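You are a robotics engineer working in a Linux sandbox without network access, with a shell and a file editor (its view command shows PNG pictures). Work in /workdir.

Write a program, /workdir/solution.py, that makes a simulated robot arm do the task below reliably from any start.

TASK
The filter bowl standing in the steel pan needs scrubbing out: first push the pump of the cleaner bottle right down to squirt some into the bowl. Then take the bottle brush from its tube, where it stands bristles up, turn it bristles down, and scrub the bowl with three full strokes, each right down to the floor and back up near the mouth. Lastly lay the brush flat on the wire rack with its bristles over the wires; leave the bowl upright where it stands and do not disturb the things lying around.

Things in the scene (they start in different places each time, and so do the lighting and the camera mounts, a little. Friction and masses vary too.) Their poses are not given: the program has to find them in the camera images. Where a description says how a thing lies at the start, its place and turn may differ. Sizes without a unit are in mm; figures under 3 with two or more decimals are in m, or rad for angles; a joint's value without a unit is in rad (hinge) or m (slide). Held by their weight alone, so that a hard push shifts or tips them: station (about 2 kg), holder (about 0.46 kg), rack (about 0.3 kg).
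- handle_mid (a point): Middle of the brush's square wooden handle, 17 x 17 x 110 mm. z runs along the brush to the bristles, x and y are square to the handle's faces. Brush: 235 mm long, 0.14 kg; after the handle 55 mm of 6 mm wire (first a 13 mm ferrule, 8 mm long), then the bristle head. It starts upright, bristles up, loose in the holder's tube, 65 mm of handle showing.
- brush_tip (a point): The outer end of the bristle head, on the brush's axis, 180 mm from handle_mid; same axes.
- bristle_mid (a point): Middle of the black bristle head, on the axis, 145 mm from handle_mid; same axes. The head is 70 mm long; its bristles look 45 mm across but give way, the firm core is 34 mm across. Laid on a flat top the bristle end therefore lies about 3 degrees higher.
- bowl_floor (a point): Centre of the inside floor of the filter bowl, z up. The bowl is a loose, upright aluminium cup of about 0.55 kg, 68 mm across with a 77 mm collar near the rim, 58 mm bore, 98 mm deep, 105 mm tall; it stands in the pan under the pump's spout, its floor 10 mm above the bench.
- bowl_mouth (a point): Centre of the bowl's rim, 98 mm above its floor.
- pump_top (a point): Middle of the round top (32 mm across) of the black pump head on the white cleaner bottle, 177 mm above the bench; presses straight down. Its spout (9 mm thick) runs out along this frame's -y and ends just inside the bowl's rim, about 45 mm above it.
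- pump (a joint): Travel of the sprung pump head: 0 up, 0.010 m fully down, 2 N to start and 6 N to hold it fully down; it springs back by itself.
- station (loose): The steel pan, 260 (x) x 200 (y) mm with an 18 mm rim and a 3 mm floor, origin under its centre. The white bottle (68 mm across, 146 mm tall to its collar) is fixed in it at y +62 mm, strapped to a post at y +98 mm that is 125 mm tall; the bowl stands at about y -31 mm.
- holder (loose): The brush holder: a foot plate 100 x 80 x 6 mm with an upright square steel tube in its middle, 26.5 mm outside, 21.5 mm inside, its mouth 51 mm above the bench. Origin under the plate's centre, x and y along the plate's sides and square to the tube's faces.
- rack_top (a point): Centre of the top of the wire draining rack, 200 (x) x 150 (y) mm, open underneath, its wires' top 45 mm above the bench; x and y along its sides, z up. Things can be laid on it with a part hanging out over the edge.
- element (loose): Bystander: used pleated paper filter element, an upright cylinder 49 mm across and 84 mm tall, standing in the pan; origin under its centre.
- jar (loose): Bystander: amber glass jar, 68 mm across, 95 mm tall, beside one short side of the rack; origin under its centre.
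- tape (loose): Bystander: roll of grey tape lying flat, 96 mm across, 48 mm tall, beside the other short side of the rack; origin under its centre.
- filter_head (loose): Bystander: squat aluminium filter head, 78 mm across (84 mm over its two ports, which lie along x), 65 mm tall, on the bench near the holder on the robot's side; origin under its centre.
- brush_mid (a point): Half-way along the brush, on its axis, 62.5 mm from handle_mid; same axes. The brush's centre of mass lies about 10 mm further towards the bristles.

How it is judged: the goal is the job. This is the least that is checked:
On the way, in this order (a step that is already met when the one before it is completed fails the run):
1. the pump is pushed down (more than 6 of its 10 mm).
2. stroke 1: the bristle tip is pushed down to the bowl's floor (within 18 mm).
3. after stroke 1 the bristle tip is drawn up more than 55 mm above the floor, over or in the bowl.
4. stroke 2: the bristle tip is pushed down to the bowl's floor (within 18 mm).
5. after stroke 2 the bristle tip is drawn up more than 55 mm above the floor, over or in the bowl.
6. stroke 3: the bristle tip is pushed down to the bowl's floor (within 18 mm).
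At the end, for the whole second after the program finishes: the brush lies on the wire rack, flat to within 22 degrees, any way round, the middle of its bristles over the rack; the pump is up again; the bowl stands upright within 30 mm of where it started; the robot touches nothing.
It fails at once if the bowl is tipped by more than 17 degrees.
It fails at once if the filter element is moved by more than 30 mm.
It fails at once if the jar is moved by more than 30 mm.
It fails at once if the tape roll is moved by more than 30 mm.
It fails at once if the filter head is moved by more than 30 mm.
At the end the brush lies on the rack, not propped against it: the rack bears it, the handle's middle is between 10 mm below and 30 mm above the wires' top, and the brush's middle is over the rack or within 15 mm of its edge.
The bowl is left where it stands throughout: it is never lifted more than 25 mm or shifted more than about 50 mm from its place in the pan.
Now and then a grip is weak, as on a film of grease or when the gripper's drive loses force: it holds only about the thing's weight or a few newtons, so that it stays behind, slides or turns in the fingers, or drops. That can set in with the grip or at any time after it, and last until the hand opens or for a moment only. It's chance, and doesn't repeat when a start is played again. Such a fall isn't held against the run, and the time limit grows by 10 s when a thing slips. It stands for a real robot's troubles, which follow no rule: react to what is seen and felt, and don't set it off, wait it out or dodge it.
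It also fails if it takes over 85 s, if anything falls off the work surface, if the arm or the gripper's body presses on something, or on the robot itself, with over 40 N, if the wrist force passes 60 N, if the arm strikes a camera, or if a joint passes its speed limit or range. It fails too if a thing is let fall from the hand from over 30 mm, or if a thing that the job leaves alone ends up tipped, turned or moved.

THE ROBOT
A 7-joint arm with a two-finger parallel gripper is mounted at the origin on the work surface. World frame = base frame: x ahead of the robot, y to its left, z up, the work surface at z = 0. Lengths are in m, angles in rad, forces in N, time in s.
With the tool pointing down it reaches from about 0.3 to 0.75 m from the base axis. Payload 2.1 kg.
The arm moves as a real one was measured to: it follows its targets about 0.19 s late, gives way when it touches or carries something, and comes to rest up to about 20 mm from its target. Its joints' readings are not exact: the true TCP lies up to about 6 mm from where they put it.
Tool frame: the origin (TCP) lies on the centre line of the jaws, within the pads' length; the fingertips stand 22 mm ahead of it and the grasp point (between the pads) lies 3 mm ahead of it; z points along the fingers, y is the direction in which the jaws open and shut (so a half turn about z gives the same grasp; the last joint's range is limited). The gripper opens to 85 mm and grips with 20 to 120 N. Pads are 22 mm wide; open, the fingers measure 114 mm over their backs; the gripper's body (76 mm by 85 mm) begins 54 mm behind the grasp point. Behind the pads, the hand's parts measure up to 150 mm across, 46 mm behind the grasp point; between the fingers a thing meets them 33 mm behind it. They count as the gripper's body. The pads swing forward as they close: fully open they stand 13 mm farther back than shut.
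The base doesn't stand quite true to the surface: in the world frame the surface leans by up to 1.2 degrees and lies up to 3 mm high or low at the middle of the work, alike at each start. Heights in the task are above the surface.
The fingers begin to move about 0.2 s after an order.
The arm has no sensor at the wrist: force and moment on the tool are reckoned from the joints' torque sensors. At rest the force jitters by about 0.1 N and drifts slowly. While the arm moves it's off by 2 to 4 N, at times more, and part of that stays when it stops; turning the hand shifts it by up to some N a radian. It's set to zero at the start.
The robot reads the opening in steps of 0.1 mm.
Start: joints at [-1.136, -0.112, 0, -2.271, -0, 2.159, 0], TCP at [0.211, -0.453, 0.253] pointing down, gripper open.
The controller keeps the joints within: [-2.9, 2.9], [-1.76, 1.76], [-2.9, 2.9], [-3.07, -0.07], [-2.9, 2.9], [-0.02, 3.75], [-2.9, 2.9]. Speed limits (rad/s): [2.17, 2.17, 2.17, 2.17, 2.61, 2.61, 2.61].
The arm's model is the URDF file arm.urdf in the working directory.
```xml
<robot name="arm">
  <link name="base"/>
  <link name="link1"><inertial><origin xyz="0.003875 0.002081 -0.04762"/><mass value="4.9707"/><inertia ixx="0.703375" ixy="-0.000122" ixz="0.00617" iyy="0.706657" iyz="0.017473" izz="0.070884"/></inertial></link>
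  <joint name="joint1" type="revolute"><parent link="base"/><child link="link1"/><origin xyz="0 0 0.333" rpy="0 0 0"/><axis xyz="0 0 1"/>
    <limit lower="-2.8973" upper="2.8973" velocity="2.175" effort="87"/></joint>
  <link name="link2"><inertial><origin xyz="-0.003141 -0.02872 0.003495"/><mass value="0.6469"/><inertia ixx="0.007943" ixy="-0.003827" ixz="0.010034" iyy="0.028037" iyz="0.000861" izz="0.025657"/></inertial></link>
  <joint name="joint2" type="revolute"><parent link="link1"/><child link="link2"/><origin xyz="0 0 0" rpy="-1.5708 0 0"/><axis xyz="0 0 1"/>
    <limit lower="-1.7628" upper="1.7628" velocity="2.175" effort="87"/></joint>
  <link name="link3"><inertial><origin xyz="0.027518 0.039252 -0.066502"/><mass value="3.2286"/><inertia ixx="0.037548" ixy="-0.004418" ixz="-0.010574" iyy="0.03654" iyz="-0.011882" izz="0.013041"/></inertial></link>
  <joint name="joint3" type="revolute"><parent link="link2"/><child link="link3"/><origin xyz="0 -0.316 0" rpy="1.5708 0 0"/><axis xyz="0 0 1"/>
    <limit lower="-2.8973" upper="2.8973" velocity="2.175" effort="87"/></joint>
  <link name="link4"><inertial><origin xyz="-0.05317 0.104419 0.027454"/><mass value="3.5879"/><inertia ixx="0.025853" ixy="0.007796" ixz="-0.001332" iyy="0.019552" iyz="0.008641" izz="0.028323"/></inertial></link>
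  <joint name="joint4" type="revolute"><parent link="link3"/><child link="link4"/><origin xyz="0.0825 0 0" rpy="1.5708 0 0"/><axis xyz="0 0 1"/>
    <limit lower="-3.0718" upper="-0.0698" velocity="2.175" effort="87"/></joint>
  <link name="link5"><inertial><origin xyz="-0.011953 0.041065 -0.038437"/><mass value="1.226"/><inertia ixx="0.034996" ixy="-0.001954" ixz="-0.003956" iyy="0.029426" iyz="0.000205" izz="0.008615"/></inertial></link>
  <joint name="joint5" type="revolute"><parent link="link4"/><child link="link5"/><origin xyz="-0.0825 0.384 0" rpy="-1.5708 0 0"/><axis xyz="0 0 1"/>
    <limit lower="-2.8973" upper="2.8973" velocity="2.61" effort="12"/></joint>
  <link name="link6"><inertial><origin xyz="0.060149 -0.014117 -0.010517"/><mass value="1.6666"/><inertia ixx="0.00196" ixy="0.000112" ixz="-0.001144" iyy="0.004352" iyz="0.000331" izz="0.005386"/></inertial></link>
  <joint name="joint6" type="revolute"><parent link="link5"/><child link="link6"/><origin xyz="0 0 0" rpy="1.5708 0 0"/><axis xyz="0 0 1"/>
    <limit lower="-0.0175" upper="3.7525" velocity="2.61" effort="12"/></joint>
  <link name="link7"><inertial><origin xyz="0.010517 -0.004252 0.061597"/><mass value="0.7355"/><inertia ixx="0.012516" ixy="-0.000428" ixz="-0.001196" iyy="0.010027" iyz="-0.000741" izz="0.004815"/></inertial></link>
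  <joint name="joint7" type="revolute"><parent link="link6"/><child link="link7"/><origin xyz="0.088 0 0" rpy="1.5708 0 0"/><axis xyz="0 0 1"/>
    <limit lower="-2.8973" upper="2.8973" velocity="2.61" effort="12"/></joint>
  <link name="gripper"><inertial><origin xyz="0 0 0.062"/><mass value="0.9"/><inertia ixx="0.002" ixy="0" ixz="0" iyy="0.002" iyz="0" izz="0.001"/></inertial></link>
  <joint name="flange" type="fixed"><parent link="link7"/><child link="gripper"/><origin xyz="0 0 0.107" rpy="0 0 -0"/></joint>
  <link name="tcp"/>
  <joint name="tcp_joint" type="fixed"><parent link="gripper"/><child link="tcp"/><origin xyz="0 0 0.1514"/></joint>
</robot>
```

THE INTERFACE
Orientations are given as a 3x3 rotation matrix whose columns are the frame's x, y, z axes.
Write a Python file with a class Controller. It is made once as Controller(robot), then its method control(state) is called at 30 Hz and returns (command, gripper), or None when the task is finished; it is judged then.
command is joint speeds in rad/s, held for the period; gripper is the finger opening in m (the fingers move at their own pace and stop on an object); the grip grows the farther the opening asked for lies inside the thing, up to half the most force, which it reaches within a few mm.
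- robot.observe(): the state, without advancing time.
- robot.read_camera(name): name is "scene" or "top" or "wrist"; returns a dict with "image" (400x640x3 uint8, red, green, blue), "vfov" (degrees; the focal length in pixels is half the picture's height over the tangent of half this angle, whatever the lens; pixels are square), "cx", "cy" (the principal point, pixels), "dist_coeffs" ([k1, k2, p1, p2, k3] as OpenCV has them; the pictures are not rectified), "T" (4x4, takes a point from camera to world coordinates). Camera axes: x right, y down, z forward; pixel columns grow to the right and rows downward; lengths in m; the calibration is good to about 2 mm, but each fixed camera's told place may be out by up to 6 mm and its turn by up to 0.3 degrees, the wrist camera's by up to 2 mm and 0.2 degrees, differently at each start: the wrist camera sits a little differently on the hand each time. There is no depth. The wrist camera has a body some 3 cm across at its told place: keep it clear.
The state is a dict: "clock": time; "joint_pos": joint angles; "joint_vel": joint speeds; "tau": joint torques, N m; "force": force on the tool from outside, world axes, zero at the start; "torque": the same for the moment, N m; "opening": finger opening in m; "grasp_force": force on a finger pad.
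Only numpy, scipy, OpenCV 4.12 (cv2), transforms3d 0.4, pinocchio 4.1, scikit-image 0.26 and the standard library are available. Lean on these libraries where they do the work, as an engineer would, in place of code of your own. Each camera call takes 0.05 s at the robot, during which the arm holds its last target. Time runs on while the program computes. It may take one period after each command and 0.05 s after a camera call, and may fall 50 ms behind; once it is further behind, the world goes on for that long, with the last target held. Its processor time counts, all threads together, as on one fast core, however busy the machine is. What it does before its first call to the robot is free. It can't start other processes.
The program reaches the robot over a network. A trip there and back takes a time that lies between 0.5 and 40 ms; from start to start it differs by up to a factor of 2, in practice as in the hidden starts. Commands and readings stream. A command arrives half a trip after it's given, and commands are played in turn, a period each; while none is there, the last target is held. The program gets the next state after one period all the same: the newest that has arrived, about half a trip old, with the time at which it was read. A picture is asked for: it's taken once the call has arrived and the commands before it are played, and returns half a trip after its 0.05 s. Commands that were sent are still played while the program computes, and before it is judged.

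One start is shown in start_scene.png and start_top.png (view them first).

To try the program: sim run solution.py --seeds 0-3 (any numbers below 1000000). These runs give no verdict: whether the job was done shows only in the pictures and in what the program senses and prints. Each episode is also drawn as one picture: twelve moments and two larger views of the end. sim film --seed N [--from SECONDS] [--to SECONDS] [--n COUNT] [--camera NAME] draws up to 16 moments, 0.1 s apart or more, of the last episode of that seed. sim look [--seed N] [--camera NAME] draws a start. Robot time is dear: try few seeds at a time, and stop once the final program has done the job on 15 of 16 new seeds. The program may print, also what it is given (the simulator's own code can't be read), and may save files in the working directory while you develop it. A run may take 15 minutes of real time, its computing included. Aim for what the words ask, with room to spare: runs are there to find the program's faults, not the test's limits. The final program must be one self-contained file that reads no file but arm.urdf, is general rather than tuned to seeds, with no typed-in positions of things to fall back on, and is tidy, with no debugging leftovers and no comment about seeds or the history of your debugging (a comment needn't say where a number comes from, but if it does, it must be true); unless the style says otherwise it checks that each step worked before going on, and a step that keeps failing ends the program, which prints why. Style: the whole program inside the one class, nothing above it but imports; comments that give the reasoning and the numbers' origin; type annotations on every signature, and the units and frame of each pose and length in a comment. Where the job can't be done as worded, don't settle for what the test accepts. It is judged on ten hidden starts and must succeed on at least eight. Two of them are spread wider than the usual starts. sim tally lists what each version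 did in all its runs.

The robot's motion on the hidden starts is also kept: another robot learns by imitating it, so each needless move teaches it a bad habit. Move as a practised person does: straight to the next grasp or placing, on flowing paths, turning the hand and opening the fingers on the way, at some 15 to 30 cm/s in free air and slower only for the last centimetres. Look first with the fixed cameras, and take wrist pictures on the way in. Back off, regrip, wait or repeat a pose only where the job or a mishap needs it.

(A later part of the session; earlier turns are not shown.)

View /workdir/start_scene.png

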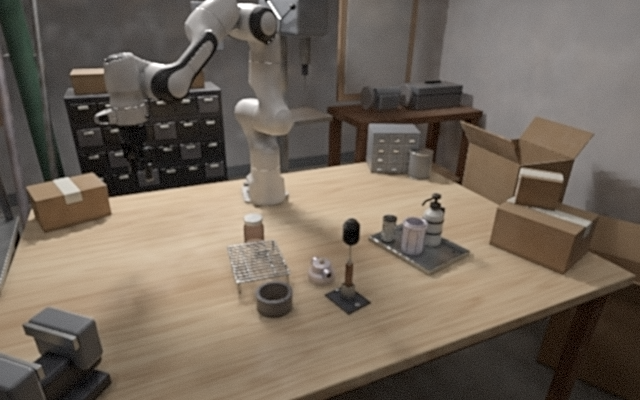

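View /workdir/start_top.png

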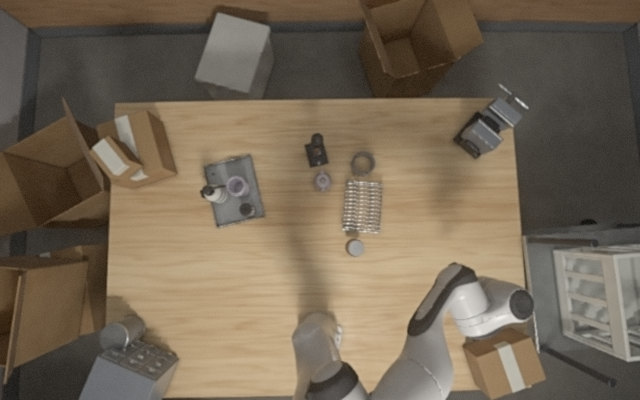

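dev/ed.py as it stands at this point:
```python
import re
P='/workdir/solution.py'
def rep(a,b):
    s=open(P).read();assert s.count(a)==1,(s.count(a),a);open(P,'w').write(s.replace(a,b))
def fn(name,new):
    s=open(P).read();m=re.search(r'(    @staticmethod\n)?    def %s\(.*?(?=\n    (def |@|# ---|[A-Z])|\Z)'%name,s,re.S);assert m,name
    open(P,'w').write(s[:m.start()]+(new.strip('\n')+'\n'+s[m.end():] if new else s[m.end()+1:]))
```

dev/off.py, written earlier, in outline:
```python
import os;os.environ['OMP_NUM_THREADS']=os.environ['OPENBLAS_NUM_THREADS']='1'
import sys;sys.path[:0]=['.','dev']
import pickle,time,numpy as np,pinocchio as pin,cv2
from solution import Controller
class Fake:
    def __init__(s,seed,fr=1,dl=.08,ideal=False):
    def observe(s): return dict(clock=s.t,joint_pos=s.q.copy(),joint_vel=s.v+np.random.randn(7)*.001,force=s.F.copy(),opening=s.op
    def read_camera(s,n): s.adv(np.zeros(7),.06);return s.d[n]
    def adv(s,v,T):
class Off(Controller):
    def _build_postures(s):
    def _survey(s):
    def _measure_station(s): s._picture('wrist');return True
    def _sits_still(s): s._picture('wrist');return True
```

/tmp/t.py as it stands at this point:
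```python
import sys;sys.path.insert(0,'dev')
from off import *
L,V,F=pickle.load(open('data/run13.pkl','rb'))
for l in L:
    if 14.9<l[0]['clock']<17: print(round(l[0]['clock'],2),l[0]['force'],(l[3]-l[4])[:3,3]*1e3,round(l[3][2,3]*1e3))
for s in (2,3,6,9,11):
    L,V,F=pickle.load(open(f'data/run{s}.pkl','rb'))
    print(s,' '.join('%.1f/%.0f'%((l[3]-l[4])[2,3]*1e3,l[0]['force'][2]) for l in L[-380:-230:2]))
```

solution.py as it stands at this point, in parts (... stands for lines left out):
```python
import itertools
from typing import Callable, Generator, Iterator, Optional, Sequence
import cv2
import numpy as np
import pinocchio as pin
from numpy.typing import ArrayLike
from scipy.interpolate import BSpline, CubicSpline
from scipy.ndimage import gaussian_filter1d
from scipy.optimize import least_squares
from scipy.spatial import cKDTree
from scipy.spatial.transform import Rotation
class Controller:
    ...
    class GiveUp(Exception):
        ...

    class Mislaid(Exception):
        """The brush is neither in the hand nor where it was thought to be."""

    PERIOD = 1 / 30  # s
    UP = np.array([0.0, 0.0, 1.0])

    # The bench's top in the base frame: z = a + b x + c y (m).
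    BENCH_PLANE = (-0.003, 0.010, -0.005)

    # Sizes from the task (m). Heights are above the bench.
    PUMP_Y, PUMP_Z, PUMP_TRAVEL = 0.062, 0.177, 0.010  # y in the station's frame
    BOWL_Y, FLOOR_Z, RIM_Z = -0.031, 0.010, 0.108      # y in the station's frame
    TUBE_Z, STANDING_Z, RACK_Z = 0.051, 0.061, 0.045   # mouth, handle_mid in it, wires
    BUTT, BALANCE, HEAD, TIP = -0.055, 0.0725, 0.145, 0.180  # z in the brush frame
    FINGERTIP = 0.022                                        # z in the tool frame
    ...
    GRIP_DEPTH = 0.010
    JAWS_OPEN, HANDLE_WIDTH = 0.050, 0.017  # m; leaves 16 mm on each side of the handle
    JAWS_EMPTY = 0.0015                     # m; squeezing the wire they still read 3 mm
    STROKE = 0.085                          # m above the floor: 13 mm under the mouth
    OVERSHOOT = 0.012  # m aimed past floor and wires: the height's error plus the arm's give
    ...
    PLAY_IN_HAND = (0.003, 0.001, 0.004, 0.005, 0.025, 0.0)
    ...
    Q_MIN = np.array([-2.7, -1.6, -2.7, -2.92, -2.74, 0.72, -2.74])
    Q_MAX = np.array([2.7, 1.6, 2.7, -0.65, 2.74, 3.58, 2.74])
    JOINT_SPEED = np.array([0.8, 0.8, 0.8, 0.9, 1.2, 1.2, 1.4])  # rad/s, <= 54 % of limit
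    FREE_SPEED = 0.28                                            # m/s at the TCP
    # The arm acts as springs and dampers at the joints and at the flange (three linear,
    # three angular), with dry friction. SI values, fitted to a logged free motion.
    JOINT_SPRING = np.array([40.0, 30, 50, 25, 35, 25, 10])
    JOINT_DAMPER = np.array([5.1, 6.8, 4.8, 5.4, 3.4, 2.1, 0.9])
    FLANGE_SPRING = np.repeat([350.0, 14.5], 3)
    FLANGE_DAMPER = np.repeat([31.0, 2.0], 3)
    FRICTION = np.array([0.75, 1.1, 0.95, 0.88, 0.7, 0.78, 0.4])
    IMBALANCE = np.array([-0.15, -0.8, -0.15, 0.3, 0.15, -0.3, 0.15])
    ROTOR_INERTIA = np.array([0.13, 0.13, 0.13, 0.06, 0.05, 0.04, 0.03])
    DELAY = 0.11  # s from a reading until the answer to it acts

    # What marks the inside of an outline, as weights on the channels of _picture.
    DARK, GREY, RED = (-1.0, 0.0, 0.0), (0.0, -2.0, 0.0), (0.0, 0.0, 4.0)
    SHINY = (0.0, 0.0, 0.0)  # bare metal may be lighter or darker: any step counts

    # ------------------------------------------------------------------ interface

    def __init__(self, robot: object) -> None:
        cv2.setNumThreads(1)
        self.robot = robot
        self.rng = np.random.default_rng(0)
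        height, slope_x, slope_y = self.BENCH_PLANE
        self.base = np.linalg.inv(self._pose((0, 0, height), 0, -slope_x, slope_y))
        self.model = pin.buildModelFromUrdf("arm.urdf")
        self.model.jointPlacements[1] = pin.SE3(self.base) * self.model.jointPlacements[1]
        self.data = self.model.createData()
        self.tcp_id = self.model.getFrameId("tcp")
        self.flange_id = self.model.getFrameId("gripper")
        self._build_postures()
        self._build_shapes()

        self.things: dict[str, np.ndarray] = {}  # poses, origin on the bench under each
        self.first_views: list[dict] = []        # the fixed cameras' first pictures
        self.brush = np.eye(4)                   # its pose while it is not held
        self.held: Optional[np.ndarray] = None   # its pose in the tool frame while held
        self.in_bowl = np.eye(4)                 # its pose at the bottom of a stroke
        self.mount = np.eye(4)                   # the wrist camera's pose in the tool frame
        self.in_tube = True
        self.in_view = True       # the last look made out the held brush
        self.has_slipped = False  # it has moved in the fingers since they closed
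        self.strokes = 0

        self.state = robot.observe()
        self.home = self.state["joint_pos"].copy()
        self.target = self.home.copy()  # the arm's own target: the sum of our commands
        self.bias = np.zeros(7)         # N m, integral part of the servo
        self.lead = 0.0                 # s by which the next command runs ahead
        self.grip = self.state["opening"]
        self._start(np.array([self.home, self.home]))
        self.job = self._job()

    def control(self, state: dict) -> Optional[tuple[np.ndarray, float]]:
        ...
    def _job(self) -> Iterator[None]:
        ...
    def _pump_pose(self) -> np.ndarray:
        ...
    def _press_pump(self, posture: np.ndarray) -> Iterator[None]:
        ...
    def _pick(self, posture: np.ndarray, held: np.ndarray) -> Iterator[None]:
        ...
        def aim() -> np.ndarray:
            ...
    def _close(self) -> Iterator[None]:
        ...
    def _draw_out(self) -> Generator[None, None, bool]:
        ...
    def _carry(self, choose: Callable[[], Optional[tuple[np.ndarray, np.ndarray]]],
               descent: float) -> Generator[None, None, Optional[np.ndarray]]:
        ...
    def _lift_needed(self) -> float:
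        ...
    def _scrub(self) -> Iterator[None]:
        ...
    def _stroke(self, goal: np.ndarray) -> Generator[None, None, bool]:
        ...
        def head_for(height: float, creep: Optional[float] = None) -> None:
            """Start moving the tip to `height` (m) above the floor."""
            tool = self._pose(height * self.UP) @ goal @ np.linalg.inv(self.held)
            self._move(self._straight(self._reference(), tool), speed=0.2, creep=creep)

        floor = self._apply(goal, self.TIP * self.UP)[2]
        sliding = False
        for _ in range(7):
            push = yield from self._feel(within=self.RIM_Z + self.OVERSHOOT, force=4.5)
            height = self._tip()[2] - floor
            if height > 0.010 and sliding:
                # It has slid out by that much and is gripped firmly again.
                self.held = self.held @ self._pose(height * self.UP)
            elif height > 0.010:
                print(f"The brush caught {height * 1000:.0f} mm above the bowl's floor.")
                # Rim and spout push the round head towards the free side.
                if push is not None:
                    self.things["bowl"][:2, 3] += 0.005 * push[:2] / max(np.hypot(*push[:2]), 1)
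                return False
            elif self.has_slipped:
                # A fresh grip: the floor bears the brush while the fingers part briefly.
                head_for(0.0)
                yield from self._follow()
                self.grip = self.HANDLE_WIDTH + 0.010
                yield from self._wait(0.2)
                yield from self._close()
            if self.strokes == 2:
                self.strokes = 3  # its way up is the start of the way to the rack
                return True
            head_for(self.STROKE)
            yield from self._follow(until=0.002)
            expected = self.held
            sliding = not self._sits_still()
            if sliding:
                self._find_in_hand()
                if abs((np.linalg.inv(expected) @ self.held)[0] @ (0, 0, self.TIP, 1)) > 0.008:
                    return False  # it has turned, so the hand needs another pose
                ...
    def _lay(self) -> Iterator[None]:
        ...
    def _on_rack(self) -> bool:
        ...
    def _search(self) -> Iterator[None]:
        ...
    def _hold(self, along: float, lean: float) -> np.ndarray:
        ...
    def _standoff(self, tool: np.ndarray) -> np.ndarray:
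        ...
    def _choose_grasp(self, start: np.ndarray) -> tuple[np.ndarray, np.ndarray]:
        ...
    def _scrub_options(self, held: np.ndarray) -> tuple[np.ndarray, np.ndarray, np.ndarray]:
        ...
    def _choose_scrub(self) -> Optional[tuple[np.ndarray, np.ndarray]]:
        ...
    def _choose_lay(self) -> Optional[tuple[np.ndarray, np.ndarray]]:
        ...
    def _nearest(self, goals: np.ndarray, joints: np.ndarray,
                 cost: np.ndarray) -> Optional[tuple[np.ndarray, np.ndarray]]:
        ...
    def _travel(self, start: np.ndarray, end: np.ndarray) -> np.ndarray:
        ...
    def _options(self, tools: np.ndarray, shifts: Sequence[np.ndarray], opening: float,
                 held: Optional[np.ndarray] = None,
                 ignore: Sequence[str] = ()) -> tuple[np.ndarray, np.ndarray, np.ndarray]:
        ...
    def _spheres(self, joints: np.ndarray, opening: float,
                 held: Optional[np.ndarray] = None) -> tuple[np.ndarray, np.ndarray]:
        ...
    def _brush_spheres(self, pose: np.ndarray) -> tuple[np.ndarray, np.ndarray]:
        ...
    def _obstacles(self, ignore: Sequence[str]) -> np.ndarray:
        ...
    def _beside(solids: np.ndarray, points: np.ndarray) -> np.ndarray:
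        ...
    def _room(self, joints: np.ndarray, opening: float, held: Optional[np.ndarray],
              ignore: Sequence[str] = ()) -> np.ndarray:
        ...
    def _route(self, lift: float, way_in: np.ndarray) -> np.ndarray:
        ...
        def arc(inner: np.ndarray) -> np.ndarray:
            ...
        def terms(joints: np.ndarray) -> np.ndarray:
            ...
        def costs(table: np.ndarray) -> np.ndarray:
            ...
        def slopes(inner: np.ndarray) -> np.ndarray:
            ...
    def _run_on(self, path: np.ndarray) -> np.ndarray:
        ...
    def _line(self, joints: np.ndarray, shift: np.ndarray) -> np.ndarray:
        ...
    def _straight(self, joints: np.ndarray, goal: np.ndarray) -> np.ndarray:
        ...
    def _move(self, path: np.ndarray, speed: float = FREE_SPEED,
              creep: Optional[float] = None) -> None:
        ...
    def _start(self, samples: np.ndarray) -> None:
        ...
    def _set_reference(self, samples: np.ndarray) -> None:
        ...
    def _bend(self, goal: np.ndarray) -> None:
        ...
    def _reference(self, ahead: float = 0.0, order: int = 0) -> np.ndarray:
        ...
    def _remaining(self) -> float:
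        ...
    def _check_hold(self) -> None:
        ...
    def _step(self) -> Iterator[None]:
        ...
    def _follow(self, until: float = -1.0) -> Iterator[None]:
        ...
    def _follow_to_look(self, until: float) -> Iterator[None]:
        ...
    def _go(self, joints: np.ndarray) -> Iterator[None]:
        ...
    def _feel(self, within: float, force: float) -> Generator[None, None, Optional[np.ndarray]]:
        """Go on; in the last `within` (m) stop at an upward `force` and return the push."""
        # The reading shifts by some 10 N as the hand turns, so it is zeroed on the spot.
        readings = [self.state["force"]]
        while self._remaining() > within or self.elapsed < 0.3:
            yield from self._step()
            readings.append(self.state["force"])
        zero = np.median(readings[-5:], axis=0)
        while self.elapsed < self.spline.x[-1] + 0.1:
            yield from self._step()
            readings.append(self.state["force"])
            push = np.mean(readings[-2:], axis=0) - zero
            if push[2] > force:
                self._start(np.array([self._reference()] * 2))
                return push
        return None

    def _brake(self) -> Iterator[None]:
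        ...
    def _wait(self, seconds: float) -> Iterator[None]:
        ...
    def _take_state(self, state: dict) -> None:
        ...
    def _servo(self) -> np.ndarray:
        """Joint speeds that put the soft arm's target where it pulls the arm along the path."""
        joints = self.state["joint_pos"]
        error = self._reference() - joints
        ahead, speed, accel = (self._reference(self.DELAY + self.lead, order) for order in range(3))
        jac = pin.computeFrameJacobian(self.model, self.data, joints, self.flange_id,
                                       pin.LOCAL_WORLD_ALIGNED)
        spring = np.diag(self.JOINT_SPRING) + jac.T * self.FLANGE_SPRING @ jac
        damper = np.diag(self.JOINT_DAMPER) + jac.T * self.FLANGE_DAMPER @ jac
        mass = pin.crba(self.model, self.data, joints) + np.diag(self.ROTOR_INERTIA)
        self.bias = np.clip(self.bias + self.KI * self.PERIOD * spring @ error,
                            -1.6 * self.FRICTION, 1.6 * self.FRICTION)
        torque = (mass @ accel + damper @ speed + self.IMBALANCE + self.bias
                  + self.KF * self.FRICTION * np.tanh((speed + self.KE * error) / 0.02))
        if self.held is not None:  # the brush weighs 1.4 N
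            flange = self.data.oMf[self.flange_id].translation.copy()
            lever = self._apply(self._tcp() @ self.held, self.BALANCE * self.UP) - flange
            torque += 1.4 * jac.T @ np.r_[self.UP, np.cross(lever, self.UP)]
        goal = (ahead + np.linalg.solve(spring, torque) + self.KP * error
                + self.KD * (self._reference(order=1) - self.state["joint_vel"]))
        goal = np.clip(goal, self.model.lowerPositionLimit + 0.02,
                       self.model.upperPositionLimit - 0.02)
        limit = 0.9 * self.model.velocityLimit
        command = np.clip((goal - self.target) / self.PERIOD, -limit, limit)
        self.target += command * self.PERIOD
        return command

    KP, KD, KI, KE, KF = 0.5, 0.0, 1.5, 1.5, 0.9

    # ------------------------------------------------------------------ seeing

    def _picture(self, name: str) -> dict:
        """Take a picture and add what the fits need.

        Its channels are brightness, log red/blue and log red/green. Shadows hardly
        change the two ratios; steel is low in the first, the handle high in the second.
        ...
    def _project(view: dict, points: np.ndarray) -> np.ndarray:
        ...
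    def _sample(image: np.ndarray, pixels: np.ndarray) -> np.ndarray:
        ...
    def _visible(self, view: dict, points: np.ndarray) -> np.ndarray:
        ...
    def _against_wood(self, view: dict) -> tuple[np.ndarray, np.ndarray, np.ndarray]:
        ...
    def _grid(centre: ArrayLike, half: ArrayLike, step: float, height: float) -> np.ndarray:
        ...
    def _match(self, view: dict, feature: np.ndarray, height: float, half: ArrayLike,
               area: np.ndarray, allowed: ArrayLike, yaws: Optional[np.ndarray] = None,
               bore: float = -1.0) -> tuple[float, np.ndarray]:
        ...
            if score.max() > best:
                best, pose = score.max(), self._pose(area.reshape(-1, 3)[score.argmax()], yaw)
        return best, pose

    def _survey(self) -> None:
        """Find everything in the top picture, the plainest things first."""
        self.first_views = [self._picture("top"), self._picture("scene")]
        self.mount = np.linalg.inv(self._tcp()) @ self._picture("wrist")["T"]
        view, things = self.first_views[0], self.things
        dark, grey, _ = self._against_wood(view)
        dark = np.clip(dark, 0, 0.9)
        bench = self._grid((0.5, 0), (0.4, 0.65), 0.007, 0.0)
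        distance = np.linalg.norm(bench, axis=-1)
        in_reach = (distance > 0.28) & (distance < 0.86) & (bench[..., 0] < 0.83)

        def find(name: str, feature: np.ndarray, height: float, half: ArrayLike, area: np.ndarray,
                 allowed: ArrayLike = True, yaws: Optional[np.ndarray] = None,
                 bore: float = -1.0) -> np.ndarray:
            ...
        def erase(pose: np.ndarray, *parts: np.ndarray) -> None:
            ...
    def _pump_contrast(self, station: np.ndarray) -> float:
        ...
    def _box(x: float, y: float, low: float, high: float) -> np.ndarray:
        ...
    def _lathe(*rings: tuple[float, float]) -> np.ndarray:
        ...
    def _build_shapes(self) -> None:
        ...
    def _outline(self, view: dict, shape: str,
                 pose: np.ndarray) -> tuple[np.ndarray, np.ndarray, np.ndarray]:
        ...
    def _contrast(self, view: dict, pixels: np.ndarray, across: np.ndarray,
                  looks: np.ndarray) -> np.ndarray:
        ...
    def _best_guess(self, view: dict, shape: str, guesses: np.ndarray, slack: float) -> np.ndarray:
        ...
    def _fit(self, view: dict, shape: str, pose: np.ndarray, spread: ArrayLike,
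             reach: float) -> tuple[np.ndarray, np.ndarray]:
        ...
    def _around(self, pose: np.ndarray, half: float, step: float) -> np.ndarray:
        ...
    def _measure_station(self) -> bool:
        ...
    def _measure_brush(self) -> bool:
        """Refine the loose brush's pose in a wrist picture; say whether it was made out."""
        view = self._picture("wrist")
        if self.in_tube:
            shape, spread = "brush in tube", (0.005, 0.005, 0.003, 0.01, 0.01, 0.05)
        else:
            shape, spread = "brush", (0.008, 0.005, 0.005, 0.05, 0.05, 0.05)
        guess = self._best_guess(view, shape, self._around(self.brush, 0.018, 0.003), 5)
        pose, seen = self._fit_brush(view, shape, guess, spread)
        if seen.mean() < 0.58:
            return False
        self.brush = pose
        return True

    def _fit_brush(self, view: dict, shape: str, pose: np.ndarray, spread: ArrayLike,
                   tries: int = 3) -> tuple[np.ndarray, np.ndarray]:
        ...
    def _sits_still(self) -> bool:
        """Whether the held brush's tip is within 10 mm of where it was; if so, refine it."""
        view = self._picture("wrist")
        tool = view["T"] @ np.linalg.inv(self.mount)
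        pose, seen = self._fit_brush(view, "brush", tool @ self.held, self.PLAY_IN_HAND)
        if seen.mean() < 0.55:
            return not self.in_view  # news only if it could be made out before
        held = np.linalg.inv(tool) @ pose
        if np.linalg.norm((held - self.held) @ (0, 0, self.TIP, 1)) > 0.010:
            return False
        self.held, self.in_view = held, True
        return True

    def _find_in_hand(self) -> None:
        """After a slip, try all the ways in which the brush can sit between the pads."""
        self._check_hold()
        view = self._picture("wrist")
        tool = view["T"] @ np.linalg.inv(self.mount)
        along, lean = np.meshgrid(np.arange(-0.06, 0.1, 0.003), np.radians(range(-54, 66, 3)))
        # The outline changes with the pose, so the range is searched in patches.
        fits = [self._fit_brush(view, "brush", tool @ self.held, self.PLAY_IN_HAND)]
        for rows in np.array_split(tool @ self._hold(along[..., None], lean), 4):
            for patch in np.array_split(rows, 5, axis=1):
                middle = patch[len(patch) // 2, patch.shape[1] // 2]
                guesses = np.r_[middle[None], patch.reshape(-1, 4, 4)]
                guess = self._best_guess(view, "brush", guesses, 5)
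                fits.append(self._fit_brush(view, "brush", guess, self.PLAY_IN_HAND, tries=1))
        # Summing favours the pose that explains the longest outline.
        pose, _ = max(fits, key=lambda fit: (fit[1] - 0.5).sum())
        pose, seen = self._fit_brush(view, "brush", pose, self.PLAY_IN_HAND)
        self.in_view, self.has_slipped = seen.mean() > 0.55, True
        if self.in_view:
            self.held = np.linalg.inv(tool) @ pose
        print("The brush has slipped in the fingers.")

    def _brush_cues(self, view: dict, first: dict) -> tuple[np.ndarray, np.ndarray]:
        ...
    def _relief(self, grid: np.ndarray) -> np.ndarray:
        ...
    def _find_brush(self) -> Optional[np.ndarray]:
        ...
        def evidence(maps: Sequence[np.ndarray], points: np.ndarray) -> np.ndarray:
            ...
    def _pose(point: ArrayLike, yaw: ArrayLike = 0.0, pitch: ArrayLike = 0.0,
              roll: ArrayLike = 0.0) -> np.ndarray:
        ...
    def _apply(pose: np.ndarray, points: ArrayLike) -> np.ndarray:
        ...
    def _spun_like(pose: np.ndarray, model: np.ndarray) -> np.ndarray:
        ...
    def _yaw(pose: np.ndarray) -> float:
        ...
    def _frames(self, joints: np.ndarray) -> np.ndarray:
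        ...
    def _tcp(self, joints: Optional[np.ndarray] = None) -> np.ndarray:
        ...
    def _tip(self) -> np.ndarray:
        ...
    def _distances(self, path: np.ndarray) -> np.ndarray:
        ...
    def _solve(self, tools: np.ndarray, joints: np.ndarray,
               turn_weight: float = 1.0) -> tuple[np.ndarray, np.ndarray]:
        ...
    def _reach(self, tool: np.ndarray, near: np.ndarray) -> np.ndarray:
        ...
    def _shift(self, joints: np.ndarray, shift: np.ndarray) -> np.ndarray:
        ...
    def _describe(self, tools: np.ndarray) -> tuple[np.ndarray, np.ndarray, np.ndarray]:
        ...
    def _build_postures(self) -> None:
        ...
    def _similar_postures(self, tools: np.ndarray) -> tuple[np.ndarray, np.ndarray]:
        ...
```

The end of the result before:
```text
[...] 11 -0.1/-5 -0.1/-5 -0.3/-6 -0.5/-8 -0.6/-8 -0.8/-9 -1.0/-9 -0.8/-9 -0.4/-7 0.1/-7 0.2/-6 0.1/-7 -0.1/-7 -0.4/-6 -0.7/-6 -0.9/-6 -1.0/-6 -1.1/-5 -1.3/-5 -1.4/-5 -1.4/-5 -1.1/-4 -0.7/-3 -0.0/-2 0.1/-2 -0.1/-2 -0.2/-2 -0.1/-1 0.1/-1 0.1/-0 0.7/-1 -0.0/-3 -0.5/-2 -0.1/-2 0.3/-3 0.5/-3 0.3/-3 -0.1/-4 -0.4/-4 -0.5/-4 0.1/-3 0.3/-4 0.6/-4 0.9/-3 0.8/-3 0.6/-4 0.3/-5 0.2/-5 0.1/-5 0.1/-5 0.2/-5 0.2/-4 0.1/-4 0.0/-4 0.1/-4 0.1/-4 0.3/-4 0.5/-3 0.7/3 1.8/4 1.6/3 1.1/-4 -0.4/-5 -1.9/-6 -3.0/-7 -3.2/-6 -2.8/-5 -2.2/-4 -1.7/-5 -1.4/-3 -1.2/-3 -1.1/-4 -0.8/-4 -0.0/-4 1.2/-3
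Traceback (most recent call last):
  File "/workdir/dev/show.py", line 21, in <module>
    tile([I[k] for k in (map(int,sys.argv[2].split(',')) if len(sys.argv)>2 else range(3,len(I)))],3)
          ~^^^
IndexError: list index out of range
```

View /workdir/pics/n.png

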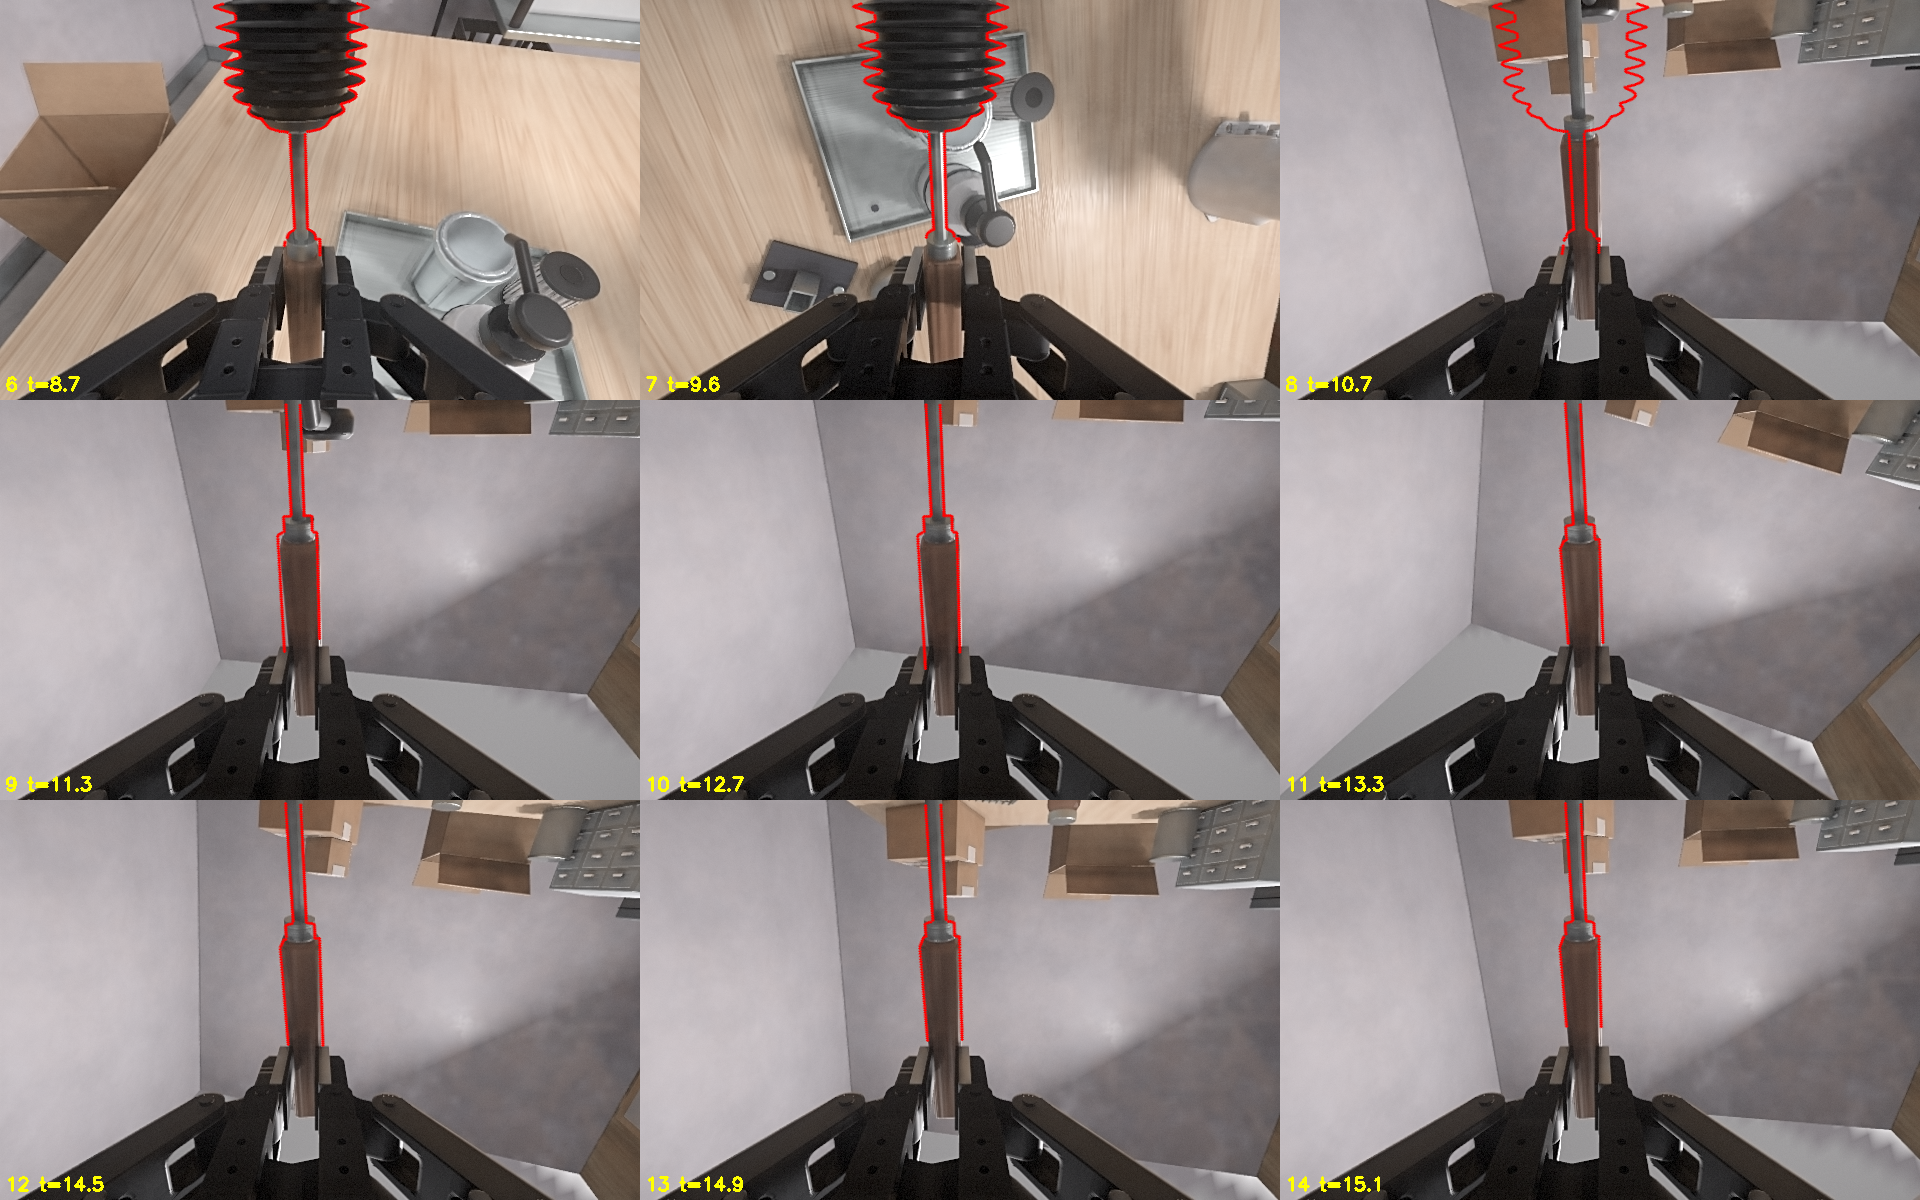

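```bash
cd /workdir && cat > /tmp/e.py <<'EOF'
import sys;sys.path.insert(0,'dev')
from ed import *
rep('''            push = np.mean(readings[-2:], axis=0) - zero
            if push[2] > force:
                self._start(np.array([self._reference()] * 2))
                return push
''','''            # Far from the end the hand is fast, and one high reading is only a glancing touch.
            fast = self._remaining() > 0.035
            push = np.median(readings[-3 if fast else -2:], axis=0) - zero
            if push[2] > force:
                self._start(np.array([self._reference()] * 2))
                if fast:
                    yield from self._wait(0.6)  # the arm swings past so sudden a stop
                return push
''')
rep('''        """Whether the held brush's tip is within 10 mm of where it was; if so, refine it."""
''','''        """Whether the held brush's tip is still where it was in the hand; if so, refine it."""
''')
rep('''        if np.linalg.norm((held - self.held) @ (0, 0, self.TIP, 1)) > 0.010:
            return False
        self.held, self.in_view = held, True
        return True
''','''        if np.linalg.norm((held - self.held) @ (0, 0, self.TIP, 1)) > self._tip_doubt():
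            return False
        self.held, self.in_view = held, True
        return True

    def _tip_doubt(self) -> float:
        """How far (m) two looks at the held brush may disagree on its tip without a slip."""
        _, down, ahead, _ = np.linalg.inv(self.mount) @ self.held @ (0, 0, 0.12, 1)
        # With the first bristles beyond the picture's edge, only the thin handle is left.
        return 0.010 if abs(down) < self.wrist_field * ahead else 0.022
''')
rep('''        self.mount = np.linalg.inv(self._tcp()) @ self._picture("wrist")["T"]
''','''        wrist = self._picture("wrist")
        self.mount = np.linalg.inv(self._tcp()) @ wrist["T"]
        self.wrist_field = np.tan(np.radians(wrist["vfov"]) / 2)
''')
rep('''        self.in_tube = True
''','''        self.wrist_field = 0.0                   # tangent of half its vertical field of view
        self.in_tube = True
''')
rep('''                if abs((np.linalg.inv(expected) @ self.held)[0] @ (0, 0, self.TIP, 1)) > 0.008:
''','''                aside = (np.linalg.inv(expected) @ self.held)[0] @ (0, 0, self.TIP, 1)
                if abs(aside) > 0.8 * self._tip_doubt():
''')
rep('''        pose, seen = self._fit_brush(view, "brush", pose, self.PLAY_IN_HAND)
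        self.in_view, self.has_slipped''','''        # It may also have slid towards the pads' edge, which the patches leave out.
        pose, seen = self._fit_brush(view, "brush", pose, 2 * np.array(self.PLAY_IN_HAND))
        self.in_view, self.has_slipped''')
rep('''        else:
            shape, spread = "brush", (0.008, 0.005, 0.005, 0.05, 0.05, 0.05)
''','''        else:
            # Standing on the bowl's floor its height is known, and that tells its distance.
            along = 0.002 if self.brush[2, 2] < -0.8 else 0.005
            shape, spread = "brush", (0.008, 0.005, along, 0.05, 0.05, 0.05)
''')
rep('''    KP, KD, KI, KE, KF = 0.5, 0.0, 1.5, 1.5, 0.9

''','')
rep('''    DELAY = 0.11  # s from a reading until the answer to it acts
''','''    DELAY = 0.11  # s from a reading until the answer to it acts
    # The model does most of the servo's work; with that delay its feedback must be gentle.
    GAIN, INTEGRAL_GAIN = 0.5, 1.5  # rad per rad of error, and the same per second
''')
rep('self.bias + self.KI * self.PERIOD','self.bias + self.INTEGRAL_GAIN * self.PERIOD')
rep('''        torque = (mass @ accel + damper @ speed + self.IMBALANCE + self.bias
                  + self.KF * self.FRICTION * np.tanh((speed + self.KE * error) / 0.02))
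''','''        # Friction is met the way each joint ought to move, and only to 90 % lest it hunt.
        torque = (mass @ accel + damper @ speed + self.IMBALANCE + self.bias
                  + 0.9 * self.FRICTION * np.tanh((speed + 1.5 * error) / 0.02))
''')
rep('''        goal = (ahead + np.linalg.solve(spring, torque) + self.KP * error
                + self.KD * (self._reference(order=1) - self.state["joint_vel"]))
''','''        goal = ahead + np.linalg.solve(spring, torque) + self.GAIN * error
''')
rep('''    IMBALANCE = np.array([-0.15, -0.8, -0.15, 0.3, 0.15, -0.3, 0.15])
    ROTOR_INERTIA = np.array([0.13, 0.13, 0.13, 0.06, 0.05, 0.04, 0.03])
''','''    ROTOR_INERTIA = np.array([0.13, 0.13, 0.13, 0.06, 0.05, 0.04, 0.03])
    # Steady torque (N m) that each joint needs beyond the arm's own gravity compensation.
    IMBALANCE = np.array([-0.15, -0.8, -0.15, 0.3, 0.15, -0.3, 0.15])
''')
rep('''    # The bench's top in the base frame: z = a + b x + c y (m).
''','''    # The bench's top in the base frame, z = a + b x + c y (m), which is alike at each start.
    # A rough estimate from wrist pictures and contact heights; touch makes up the rest.
''')
EOF
python /tmp/e.py; cat > /tmp/t.py <<'EOF'
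import sys;sys.path.insert(0,'dev')
from off import *
c=Off(Fake(0));c._survey();print(c.wrist_field)
for a in (.039,.02,0,-.02):
    o=[]
    for l in (-18,-8,2,15): c.held=c._hold(a,np.radians(l));o.append(c._tip_doubt())
    print(a,o)
EOF
python /tmp/t.py; python dev/t9.py 500 660 | tail -9 | cut -c1-170; cat dev/plan.py; (python dev/plan.py 0 100 | tail -12 & python dev/plan.py 1000 1100 | tail -12; wait)
```

```text
0.6502004653865708
0.039 [0.01, 0.01, 0.01, 0.01]
0.02 [0.01, 0.01, 0.01, 0.01]
0 [0.022, 0.022, 0.022, 0.01]
-0.02 [0.022, 0.022, 0.022, 0.022]
607 [0.48 0.41 0.31 0.33 0.44 0.58 0.44 0.28 0.22]
630 [0.59 0.52 0.13 0.33 0.42 0.48 0.47 0.28 0.17]
657 [0.58 0.32 0.2  0.4  0.64 0.63 0.52 0.28 0.16]
panyaw rackxy rackyaw elem(2) head-holder(2) jar(2) tape(2) | pan pump+ pump- elem holder d1 d2 tape rack | t
[[-2.81   0.353 -0.413 -0.379 -0.108 -0.065 -0.152 -0.113  0.149  0.001  0.152  0.     0.432  0.319 -0.02   0.233  0.34   0.472  0.388  0.144  0.1    0.129]
 [-0.57   0.381 -0.383 -0.359 -0.1   -0.062 -0.151 -0.091  0.152  0.001  0.153  0.001  0.48   0.392 -0.006  0.263  0.358  0.483  0.397  0.178  0.107  0.136]
 [-0.017  0.512  0.149 -0.014 -0.087 -0.044 -0.127  0.014  0.167  0.024  0.165  0.023  0.612  0.572  0.126  0.408  0.505  0.604  0.492  0.288  0.181  0.155]
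 [ 0.601  0.653  0.383  0.398 -0.076 -0.019 -0.09   0.102  0.181  0.054  0.18   0.049  0.698  0.771  0.327  0.56   0.651  0.712  0.578  0.395  0.249  0.179]
 [ 3.072  0.681  0.414  0.435  0.104  0.06  -0.087  0.124  0.193  0.06   0.185  0.053  0.732  0.815  0.346  0.592  0.68   0.738  0.594  0.413  0.259  0.183]]
from off import *
from multiprocessing import Pool
import io,contextlib
def layout(k,wide):
    g=np.random.default_rng(k);U=lambda a,b:(a+b)/2+(b-a)/2*wide*g.uniform(-1,1);P=C._pose
    def pts(T,h): return C._apply(T,C._grid((0,0),h,.01,0).reshape(-1,3))
    while 1:
        sd=g.choice([-1,1]);o=dict(station=P((U(.37,.62),sd*U(.16,.4),0),U(-.47,.47)),holder=P((U(.5,.72),U(-.15,.15),0),U(-.62,.5)),rack=P((U(.4,.62),-sd*U(.2,.39),0),U(-.42,.42)));e=g.choice([-1,1])
        o.update(bowl=o['station']@P((U(-.004,.004),-.031+U(-.003,.003),0)),element=o['station']@P((U(-.095,-.078),U(-.06,-.02),0)),filter_head=o['holder']@P((U(-.15,-.115),U(-.015,.015),0)),jar=o['rack']@P((e*U(.152,.178),U(-.05,.05),0)),tape=o['rack']@P((-e*U(.156,.175),U(-.045,.045),0)))
        H=dict(station=(.13,.1),holder=(.05,.04),rack=(.1,.075),filter_head=(.03,.03),jar=(.03,.03),tape=(.04,.04));grp=dict(station=0,holder=1,filter_head=1,rack=2,jar=2,tape=2)
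        from scipy.spatial.distance import cdist
        if all(cdist(pts(o[a],H[a]),pts(o[b],H[b])).min()>.025 for a in H for b in H if grp[a]<grp[b]): return o
class T(Off):
    def _route(s,l,w):
        t=time.process_time();p=super()._route(l,w);t=time.process_time()-t;r=s._room(p[:-len(w)][20:],.05 if s.held is None else .017,s.held)
        print(f'[{s._distances(p)[-1]:.2f}m {t:.2f}s r{r[:,:34].min()*1e3:.0f}/{r.min()*1e3:.0f}]',end='');return p
    def _choose_grasp(s,q):
        t=time.process_time();q,h=super()._choose_grasp(q);T=s._tcp(q)
        print(f' G {time.process_time()-t:.2f}s az{np.degrees(np.arctan2(T[1,2],T[0,2])):.0f} lean{np.degrees(np.arcsin(h[2,2])):.0f} r{s._room(q[None],.05,None,("brush",)).min()*1e3:.0f}',q.round(1),end='');return q,h
    def _choose_scrub(s):
        o=super()._choose_scrub()
        if o: T=np.linalg.inv(s.things['station'])@s._tcp(o[1]);print(f' S az{np.degrees(np.arctan2(T[1,2],T[0,2])):.0f} r{s._room(o[1][None],.017,None).min()*1e3:.0f}',o[1].round(1),end='')
        else: print(' NOSCRUB',end='')
        return o
def one(k):
    f=io.StringIO()
    with contextlib.redirect_stdout(f):
        r=Fake(k if k<24 else 0,ideal=True);c=T(r)
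        if k>=24:c.layout=layout(k,1 if k<1000 else 1.3)
        run(c,r)
    return f'{k} {c.things["station"][:2,3]} {r.t:.1f}s'+f.getvalue().replace('\n',' ').replace(': pumped, scrubbed three strokes, brush on the rack.','')
if __name__=='__main__':
    with Pool(4) as p:
        for l in p.imap(one,range(int(sys.argv[1]),int(sys.argv[2]))): print(l)
1088 [ 0.35 -0.39] 20.5s G 0.17s az66 lean-3 r26 [-0.8  1.1  0.3 -1.3  1.2  1.7  0.8][0.29m 0.05s r61/61][0.48m 0.06s r40/40] S az70 r22 [-1.6  1.1  0.4 -1.4  0.8  1.2 -2.4][0.73m 0.08s r94/2][1.02m 0.08s r49/-6]Done 
1089 [ 0.59 -0.31] 21.0s G 0.17s az-88 lean-3 r26 [ 0.3  1.1 -0.1 -1.2 -1.3  1.5 -0.8][0.54m 0.06s r61/61][0.44m 0.12s r24/24] S az80 r22 [-0.9  1.1 -0.1 -1.3  1.4  1.2 -2.4][0.55m 0.08s r66/4][0.97m 0.07s r49/-6]Done 
1090 [ 0.39 -0.23] 20.5s G 0.16s az101 lean-3 r26 [-0.2  0.7  0.1 -2.   1.2  1.5  0.4][0.43m 0.05s r61/61][0.45m 0.06s r40/40] S az80 r21 [-1.2  1.1  0.4 -1.4  0.5  1.  -2.5][0.71m 0.07s r72/-1][0.96m 0.08s r49/-6]Done 
1091 [0.38 0.29] 22.0s G 0.16s az95 lean-8 r42 [-0.4  1.2  0.4 -1.2  0.9  1.7  0.9][0.92m 0.06s r61/61][0.53m 0.07s r24/24] S az140 r18 [-1.   1.   0.9 -2.3  0.8  1.9 -2.6][0.60m 0.05s r85/7][0.72m 0.06s r49/-6]Done 
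1092 [0.37 0.31] 21.4s G 0.14s az-85 lean-3 r26 [ 0.4  1.1 -0.1 -1.3 -1.3  1.5 -0.7][0.93m 0.05s r61/61][0.62m 0.06s r40/40] S az140 r18 [-0.3  0.9  0.5 -1.7  0.6  1.3 -2.5][0.69m 0.05s r88/4][0.85m 0.05s r49/-6]Done 
1093 [0.51 0.36] 22.2s G 0.14s az85 lean-3 r26 [-0.2  0.8 -0.  -1.9  1.4  1.6  0.4][1.02m 0.05s r61/61][0.56m 0.10s r24/24] S az120 r21 [ 0.1  1.  -0.  -1.4  1.2  1.2 -2.5][0.46m 0.05s r93/5][0.93m 0.05s r49/-6]Done 
1094 [0.54 0.22] 21.9s G 0.16s az76 lean-8 r40 [-0.4  1.1  0.1 -1.2  1.3  1.6  0.8][0.90m 0.05s r61/61][0.54m 0.14s r25/25] S az120 r18 [-0.5  0.8  0.3 -2.   1.3  1.5 -2.7][0.55m 0.05s r86/4][0.83m 0.05s r49/-6]Done 
1095 [ 0.43 -0.22] 20.7s G 0.18s az89 lean-8 r34 [-0.6  1.1  0.2 -1.2  1.   1.4  0.8][0.47m 0.05s r61/61][0.35m 0.05s r39/39] S az120 r18 [-1.3  1.1  0.4 -1.4  0.7  1.  -2.5][0.57m 0.07s r45/11][0.88m 0.10s r44/-6]Done 
1096 [0.62 0.2 ] 21.3s G 0.13s az63 lean-8 r42 [-0.6  0.8  0.1 -1.8  1.4  1.7  0.6][0.89m 0.05s r61/61][0.57m 0.09s r26/26] S az70 r18 [-0.3  1.1  0.3 -1.2  1.2  1.3 -2.3][0.51m 0.06s r85/-1][0.78m 0.05s r49/-6]Done 
1097 [ 0.5 -0.2] 20.7s G 0.17s az82 lean-3 r26 [-0.6  1.3  0.5 -1.   1.   1.7  0.9][0.54m 0.05s r61/61][0.39m 0.06s r29/29] S az120 r21 [-1.2  1.1  0.5 -1.3  0.6  1.1 -2.4][0.64m 0.06s r52/11][0.77m 0.05s r39/-6]Done 
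1098 [0.45 0.41] 23.0s G 0.16s az104 lean-3 r26 [-0.1  1.3 -0.  -0.9  1.3  1.3  0.9][1.05m 0.05s r61/61][0.68m 0.11s r23/23] S az140 r21 [ 0.3  1.1 -0.  -1.3  1.1  1.1 -2.4][0.55m 0.05s r89/8][0.93m 0.07s r49/-6]Done 
1099 [ 0.46 -0.29] 20.8s G 0.18s az113 lean-3 r26 [-0.3  1.1  0.1 -1.3  0.9  1.2  0.7][0.45m 0.06s r61/61][0.43m 0.05s r40/40] S az100 r22 [-1.3  1.   0.4 -1.4  0.8  1.2 -2.4][0.69m 0.15s r44/9][0.97m 0.07s r46/-6]Done 
88 [0.55 0.33] 21.6s G 0.11s az-104 lean-8 r42 [ 0.1  1.2  0.3 -1.1 -1.4  1.2 -0.7][0.99m 0.05s r61/61][0.58m 0.05s r26/26] S az110 r18 [-0.2  1.1  0.3 -1.4  1.1  1.3 -2.4][0.64m 0.06s r85/3][0.73m 0.06s r49/-6]Done 
89 [ 0.6  -0.29] 20.8s G 0.15s az-68 lean-8 r42 [ 0.2  0.7  0.1 -2.1 -1.6  1.6 -0.4][0.56m 0.05s r61/61][0.47m 0.14s r25/25] S az70 r19 [-1.1  1.   0.3 -1.4  1.2  1.4 -2.4][0.53m 0.06s r77/6][0.83m 0.08s r49/-6]Done 
90 [0.39 0.22] 20.7s G 0.15s az-107 lean-3 r26 [ 0.3  1.1  0.2 -1.3 -1.1  1.1 -0.5][0.84m 0.05s r61/61][0.43m 0.06s r33/33] S az130 r20 [-0.3  1.   0.5 -1.5  0.5  1.  -2.5][0.48m 0.05s r89/6][0.71m 0.05s r49/-6]Done 
91 [0.6  0.36] 21.8s G 0.15s az73 lean-8 r42 [-0.3  0.8  0.1 -1.7  1.5  1.8  0.6][1.05m 0.05s r62/62][0.55m 0.14s r24/24] S az130 r17 [-0.1  1.2  0.3 -1.2  1.2  1.3 -2.3][0.48m 0.05s r84/4][0.78m 0.06s r49/-6]Done 
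92 [ 0.62 -0.35] 21.3s G 0.13s az-69 lean-3 r21 [ 0.2  0.7  0.1 -2.1 -1.6  1.6 -0.3][0.53m 0.05s r61/61][0.55m 0.10s r23/23] S az50 r18 [-1.3  1.4  0.8 -1.   0.7  1.6 -2.1][0.58m 0.09s r74/3][0.98m 0.07s r49/-6]Done 
93 [0.51 0.27] 22.0s G 0.18s az-53 lean-3 r26 [ 0.   0.7  0.1 -2.1 -2.1  1.7 -0.3][0.93m 0.06s r61/61][0.55m 0.07s r24/24] S az110 r20 [-0.3  0.8  0.3 -1.9  1.1  1.5 -2.6][0.63m 0.06s r77/2][0.78m 0.04s r49/-6]Done 
94 [ 0.57 -0.33] 20.5s G 0.12s az-89 lean-8 r26 [ 0.2  0.8  0.2 -1.8 -1.3  1.4 -0.5][0.51m 0.05s r61/61][0.52m 0.11s r24/24] S az80 r19 [-1.2  1.1  0.3 -1.2  1.2  1.3 -2.3][0.56m 0.06s r82/5][0.90m 0.07s r49/-6]Done 
95 [ 0.6  -0.21] 20.5s G 0.12s az-105 lean-13 r32 [ 0.3  1.   0.1 -1.3 -1.   1.2 -0.6][0.59m 0.05s r61/61][0.46m 0.17s r24/24] S az70 r15 [-1.   1.1  0.2 -1.4  1.3  1.2 -2.4][0.52m 0.06s r65/5][0.87m 0.09s r48/-6]Done 
96 [0.55 0.29] 21.5s G 0.13s az60 lean-3 r26 [-0.4  0.7  0.  -2.1  1.7  1.7  0.4][0.97m 0.05s r61/61][0.55m 0.09s r24/24] S az120 r21 [-0.   1.  -0.  -1.4  1.2  1.2 -2.5][0.47m 0.04s r93/6][0.83m 0.04s r49/-6]Done 
97 [ 0.39 -0.31] 20.4s G 0.12s az75 lean-3 r26 [-0.8  1.   0.4 -1.5  1.1  1.7  0.7][0.37m 0.04s r61/61][0.43m 0.05s r40/40] S az60 r22 [-1.5  1.   0.5 -1.5  0.7  1.2 -2.4][0.67m 0.06s r94/2][0.90m 0.06s r49/-6]Done 
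98 [ 0.44 -0.26] 20.5s G 0.13s az73 lean-3 r26 [-0.5  1.   0.1 -1.5  1.3  1.6  0.7][0.42m 0.05s r61/61][0.42m 0.04s r40/40] S az60 r21 [-1.   1.1  0.1 -1.2  0.9  0.9 -2.5][0.63m 0.07s r89/3][0.87m 0.06s r49/-6]Done 
99 [0.51 0.28] 21.4s G 0.12s az73 lean-8 r40 [-0.5  0.8  0.1 -1.8  1.4  1.7  0.6][0.93m 0.04s r61/61][0.57m 0.08s r23/23] S az100 r18 [-0.1  1.1  0.1 -1.3  1.1  1.1 -2.4][0.51m 0.04s r84/4][0.74m 0.04s r49/-6]Done
```

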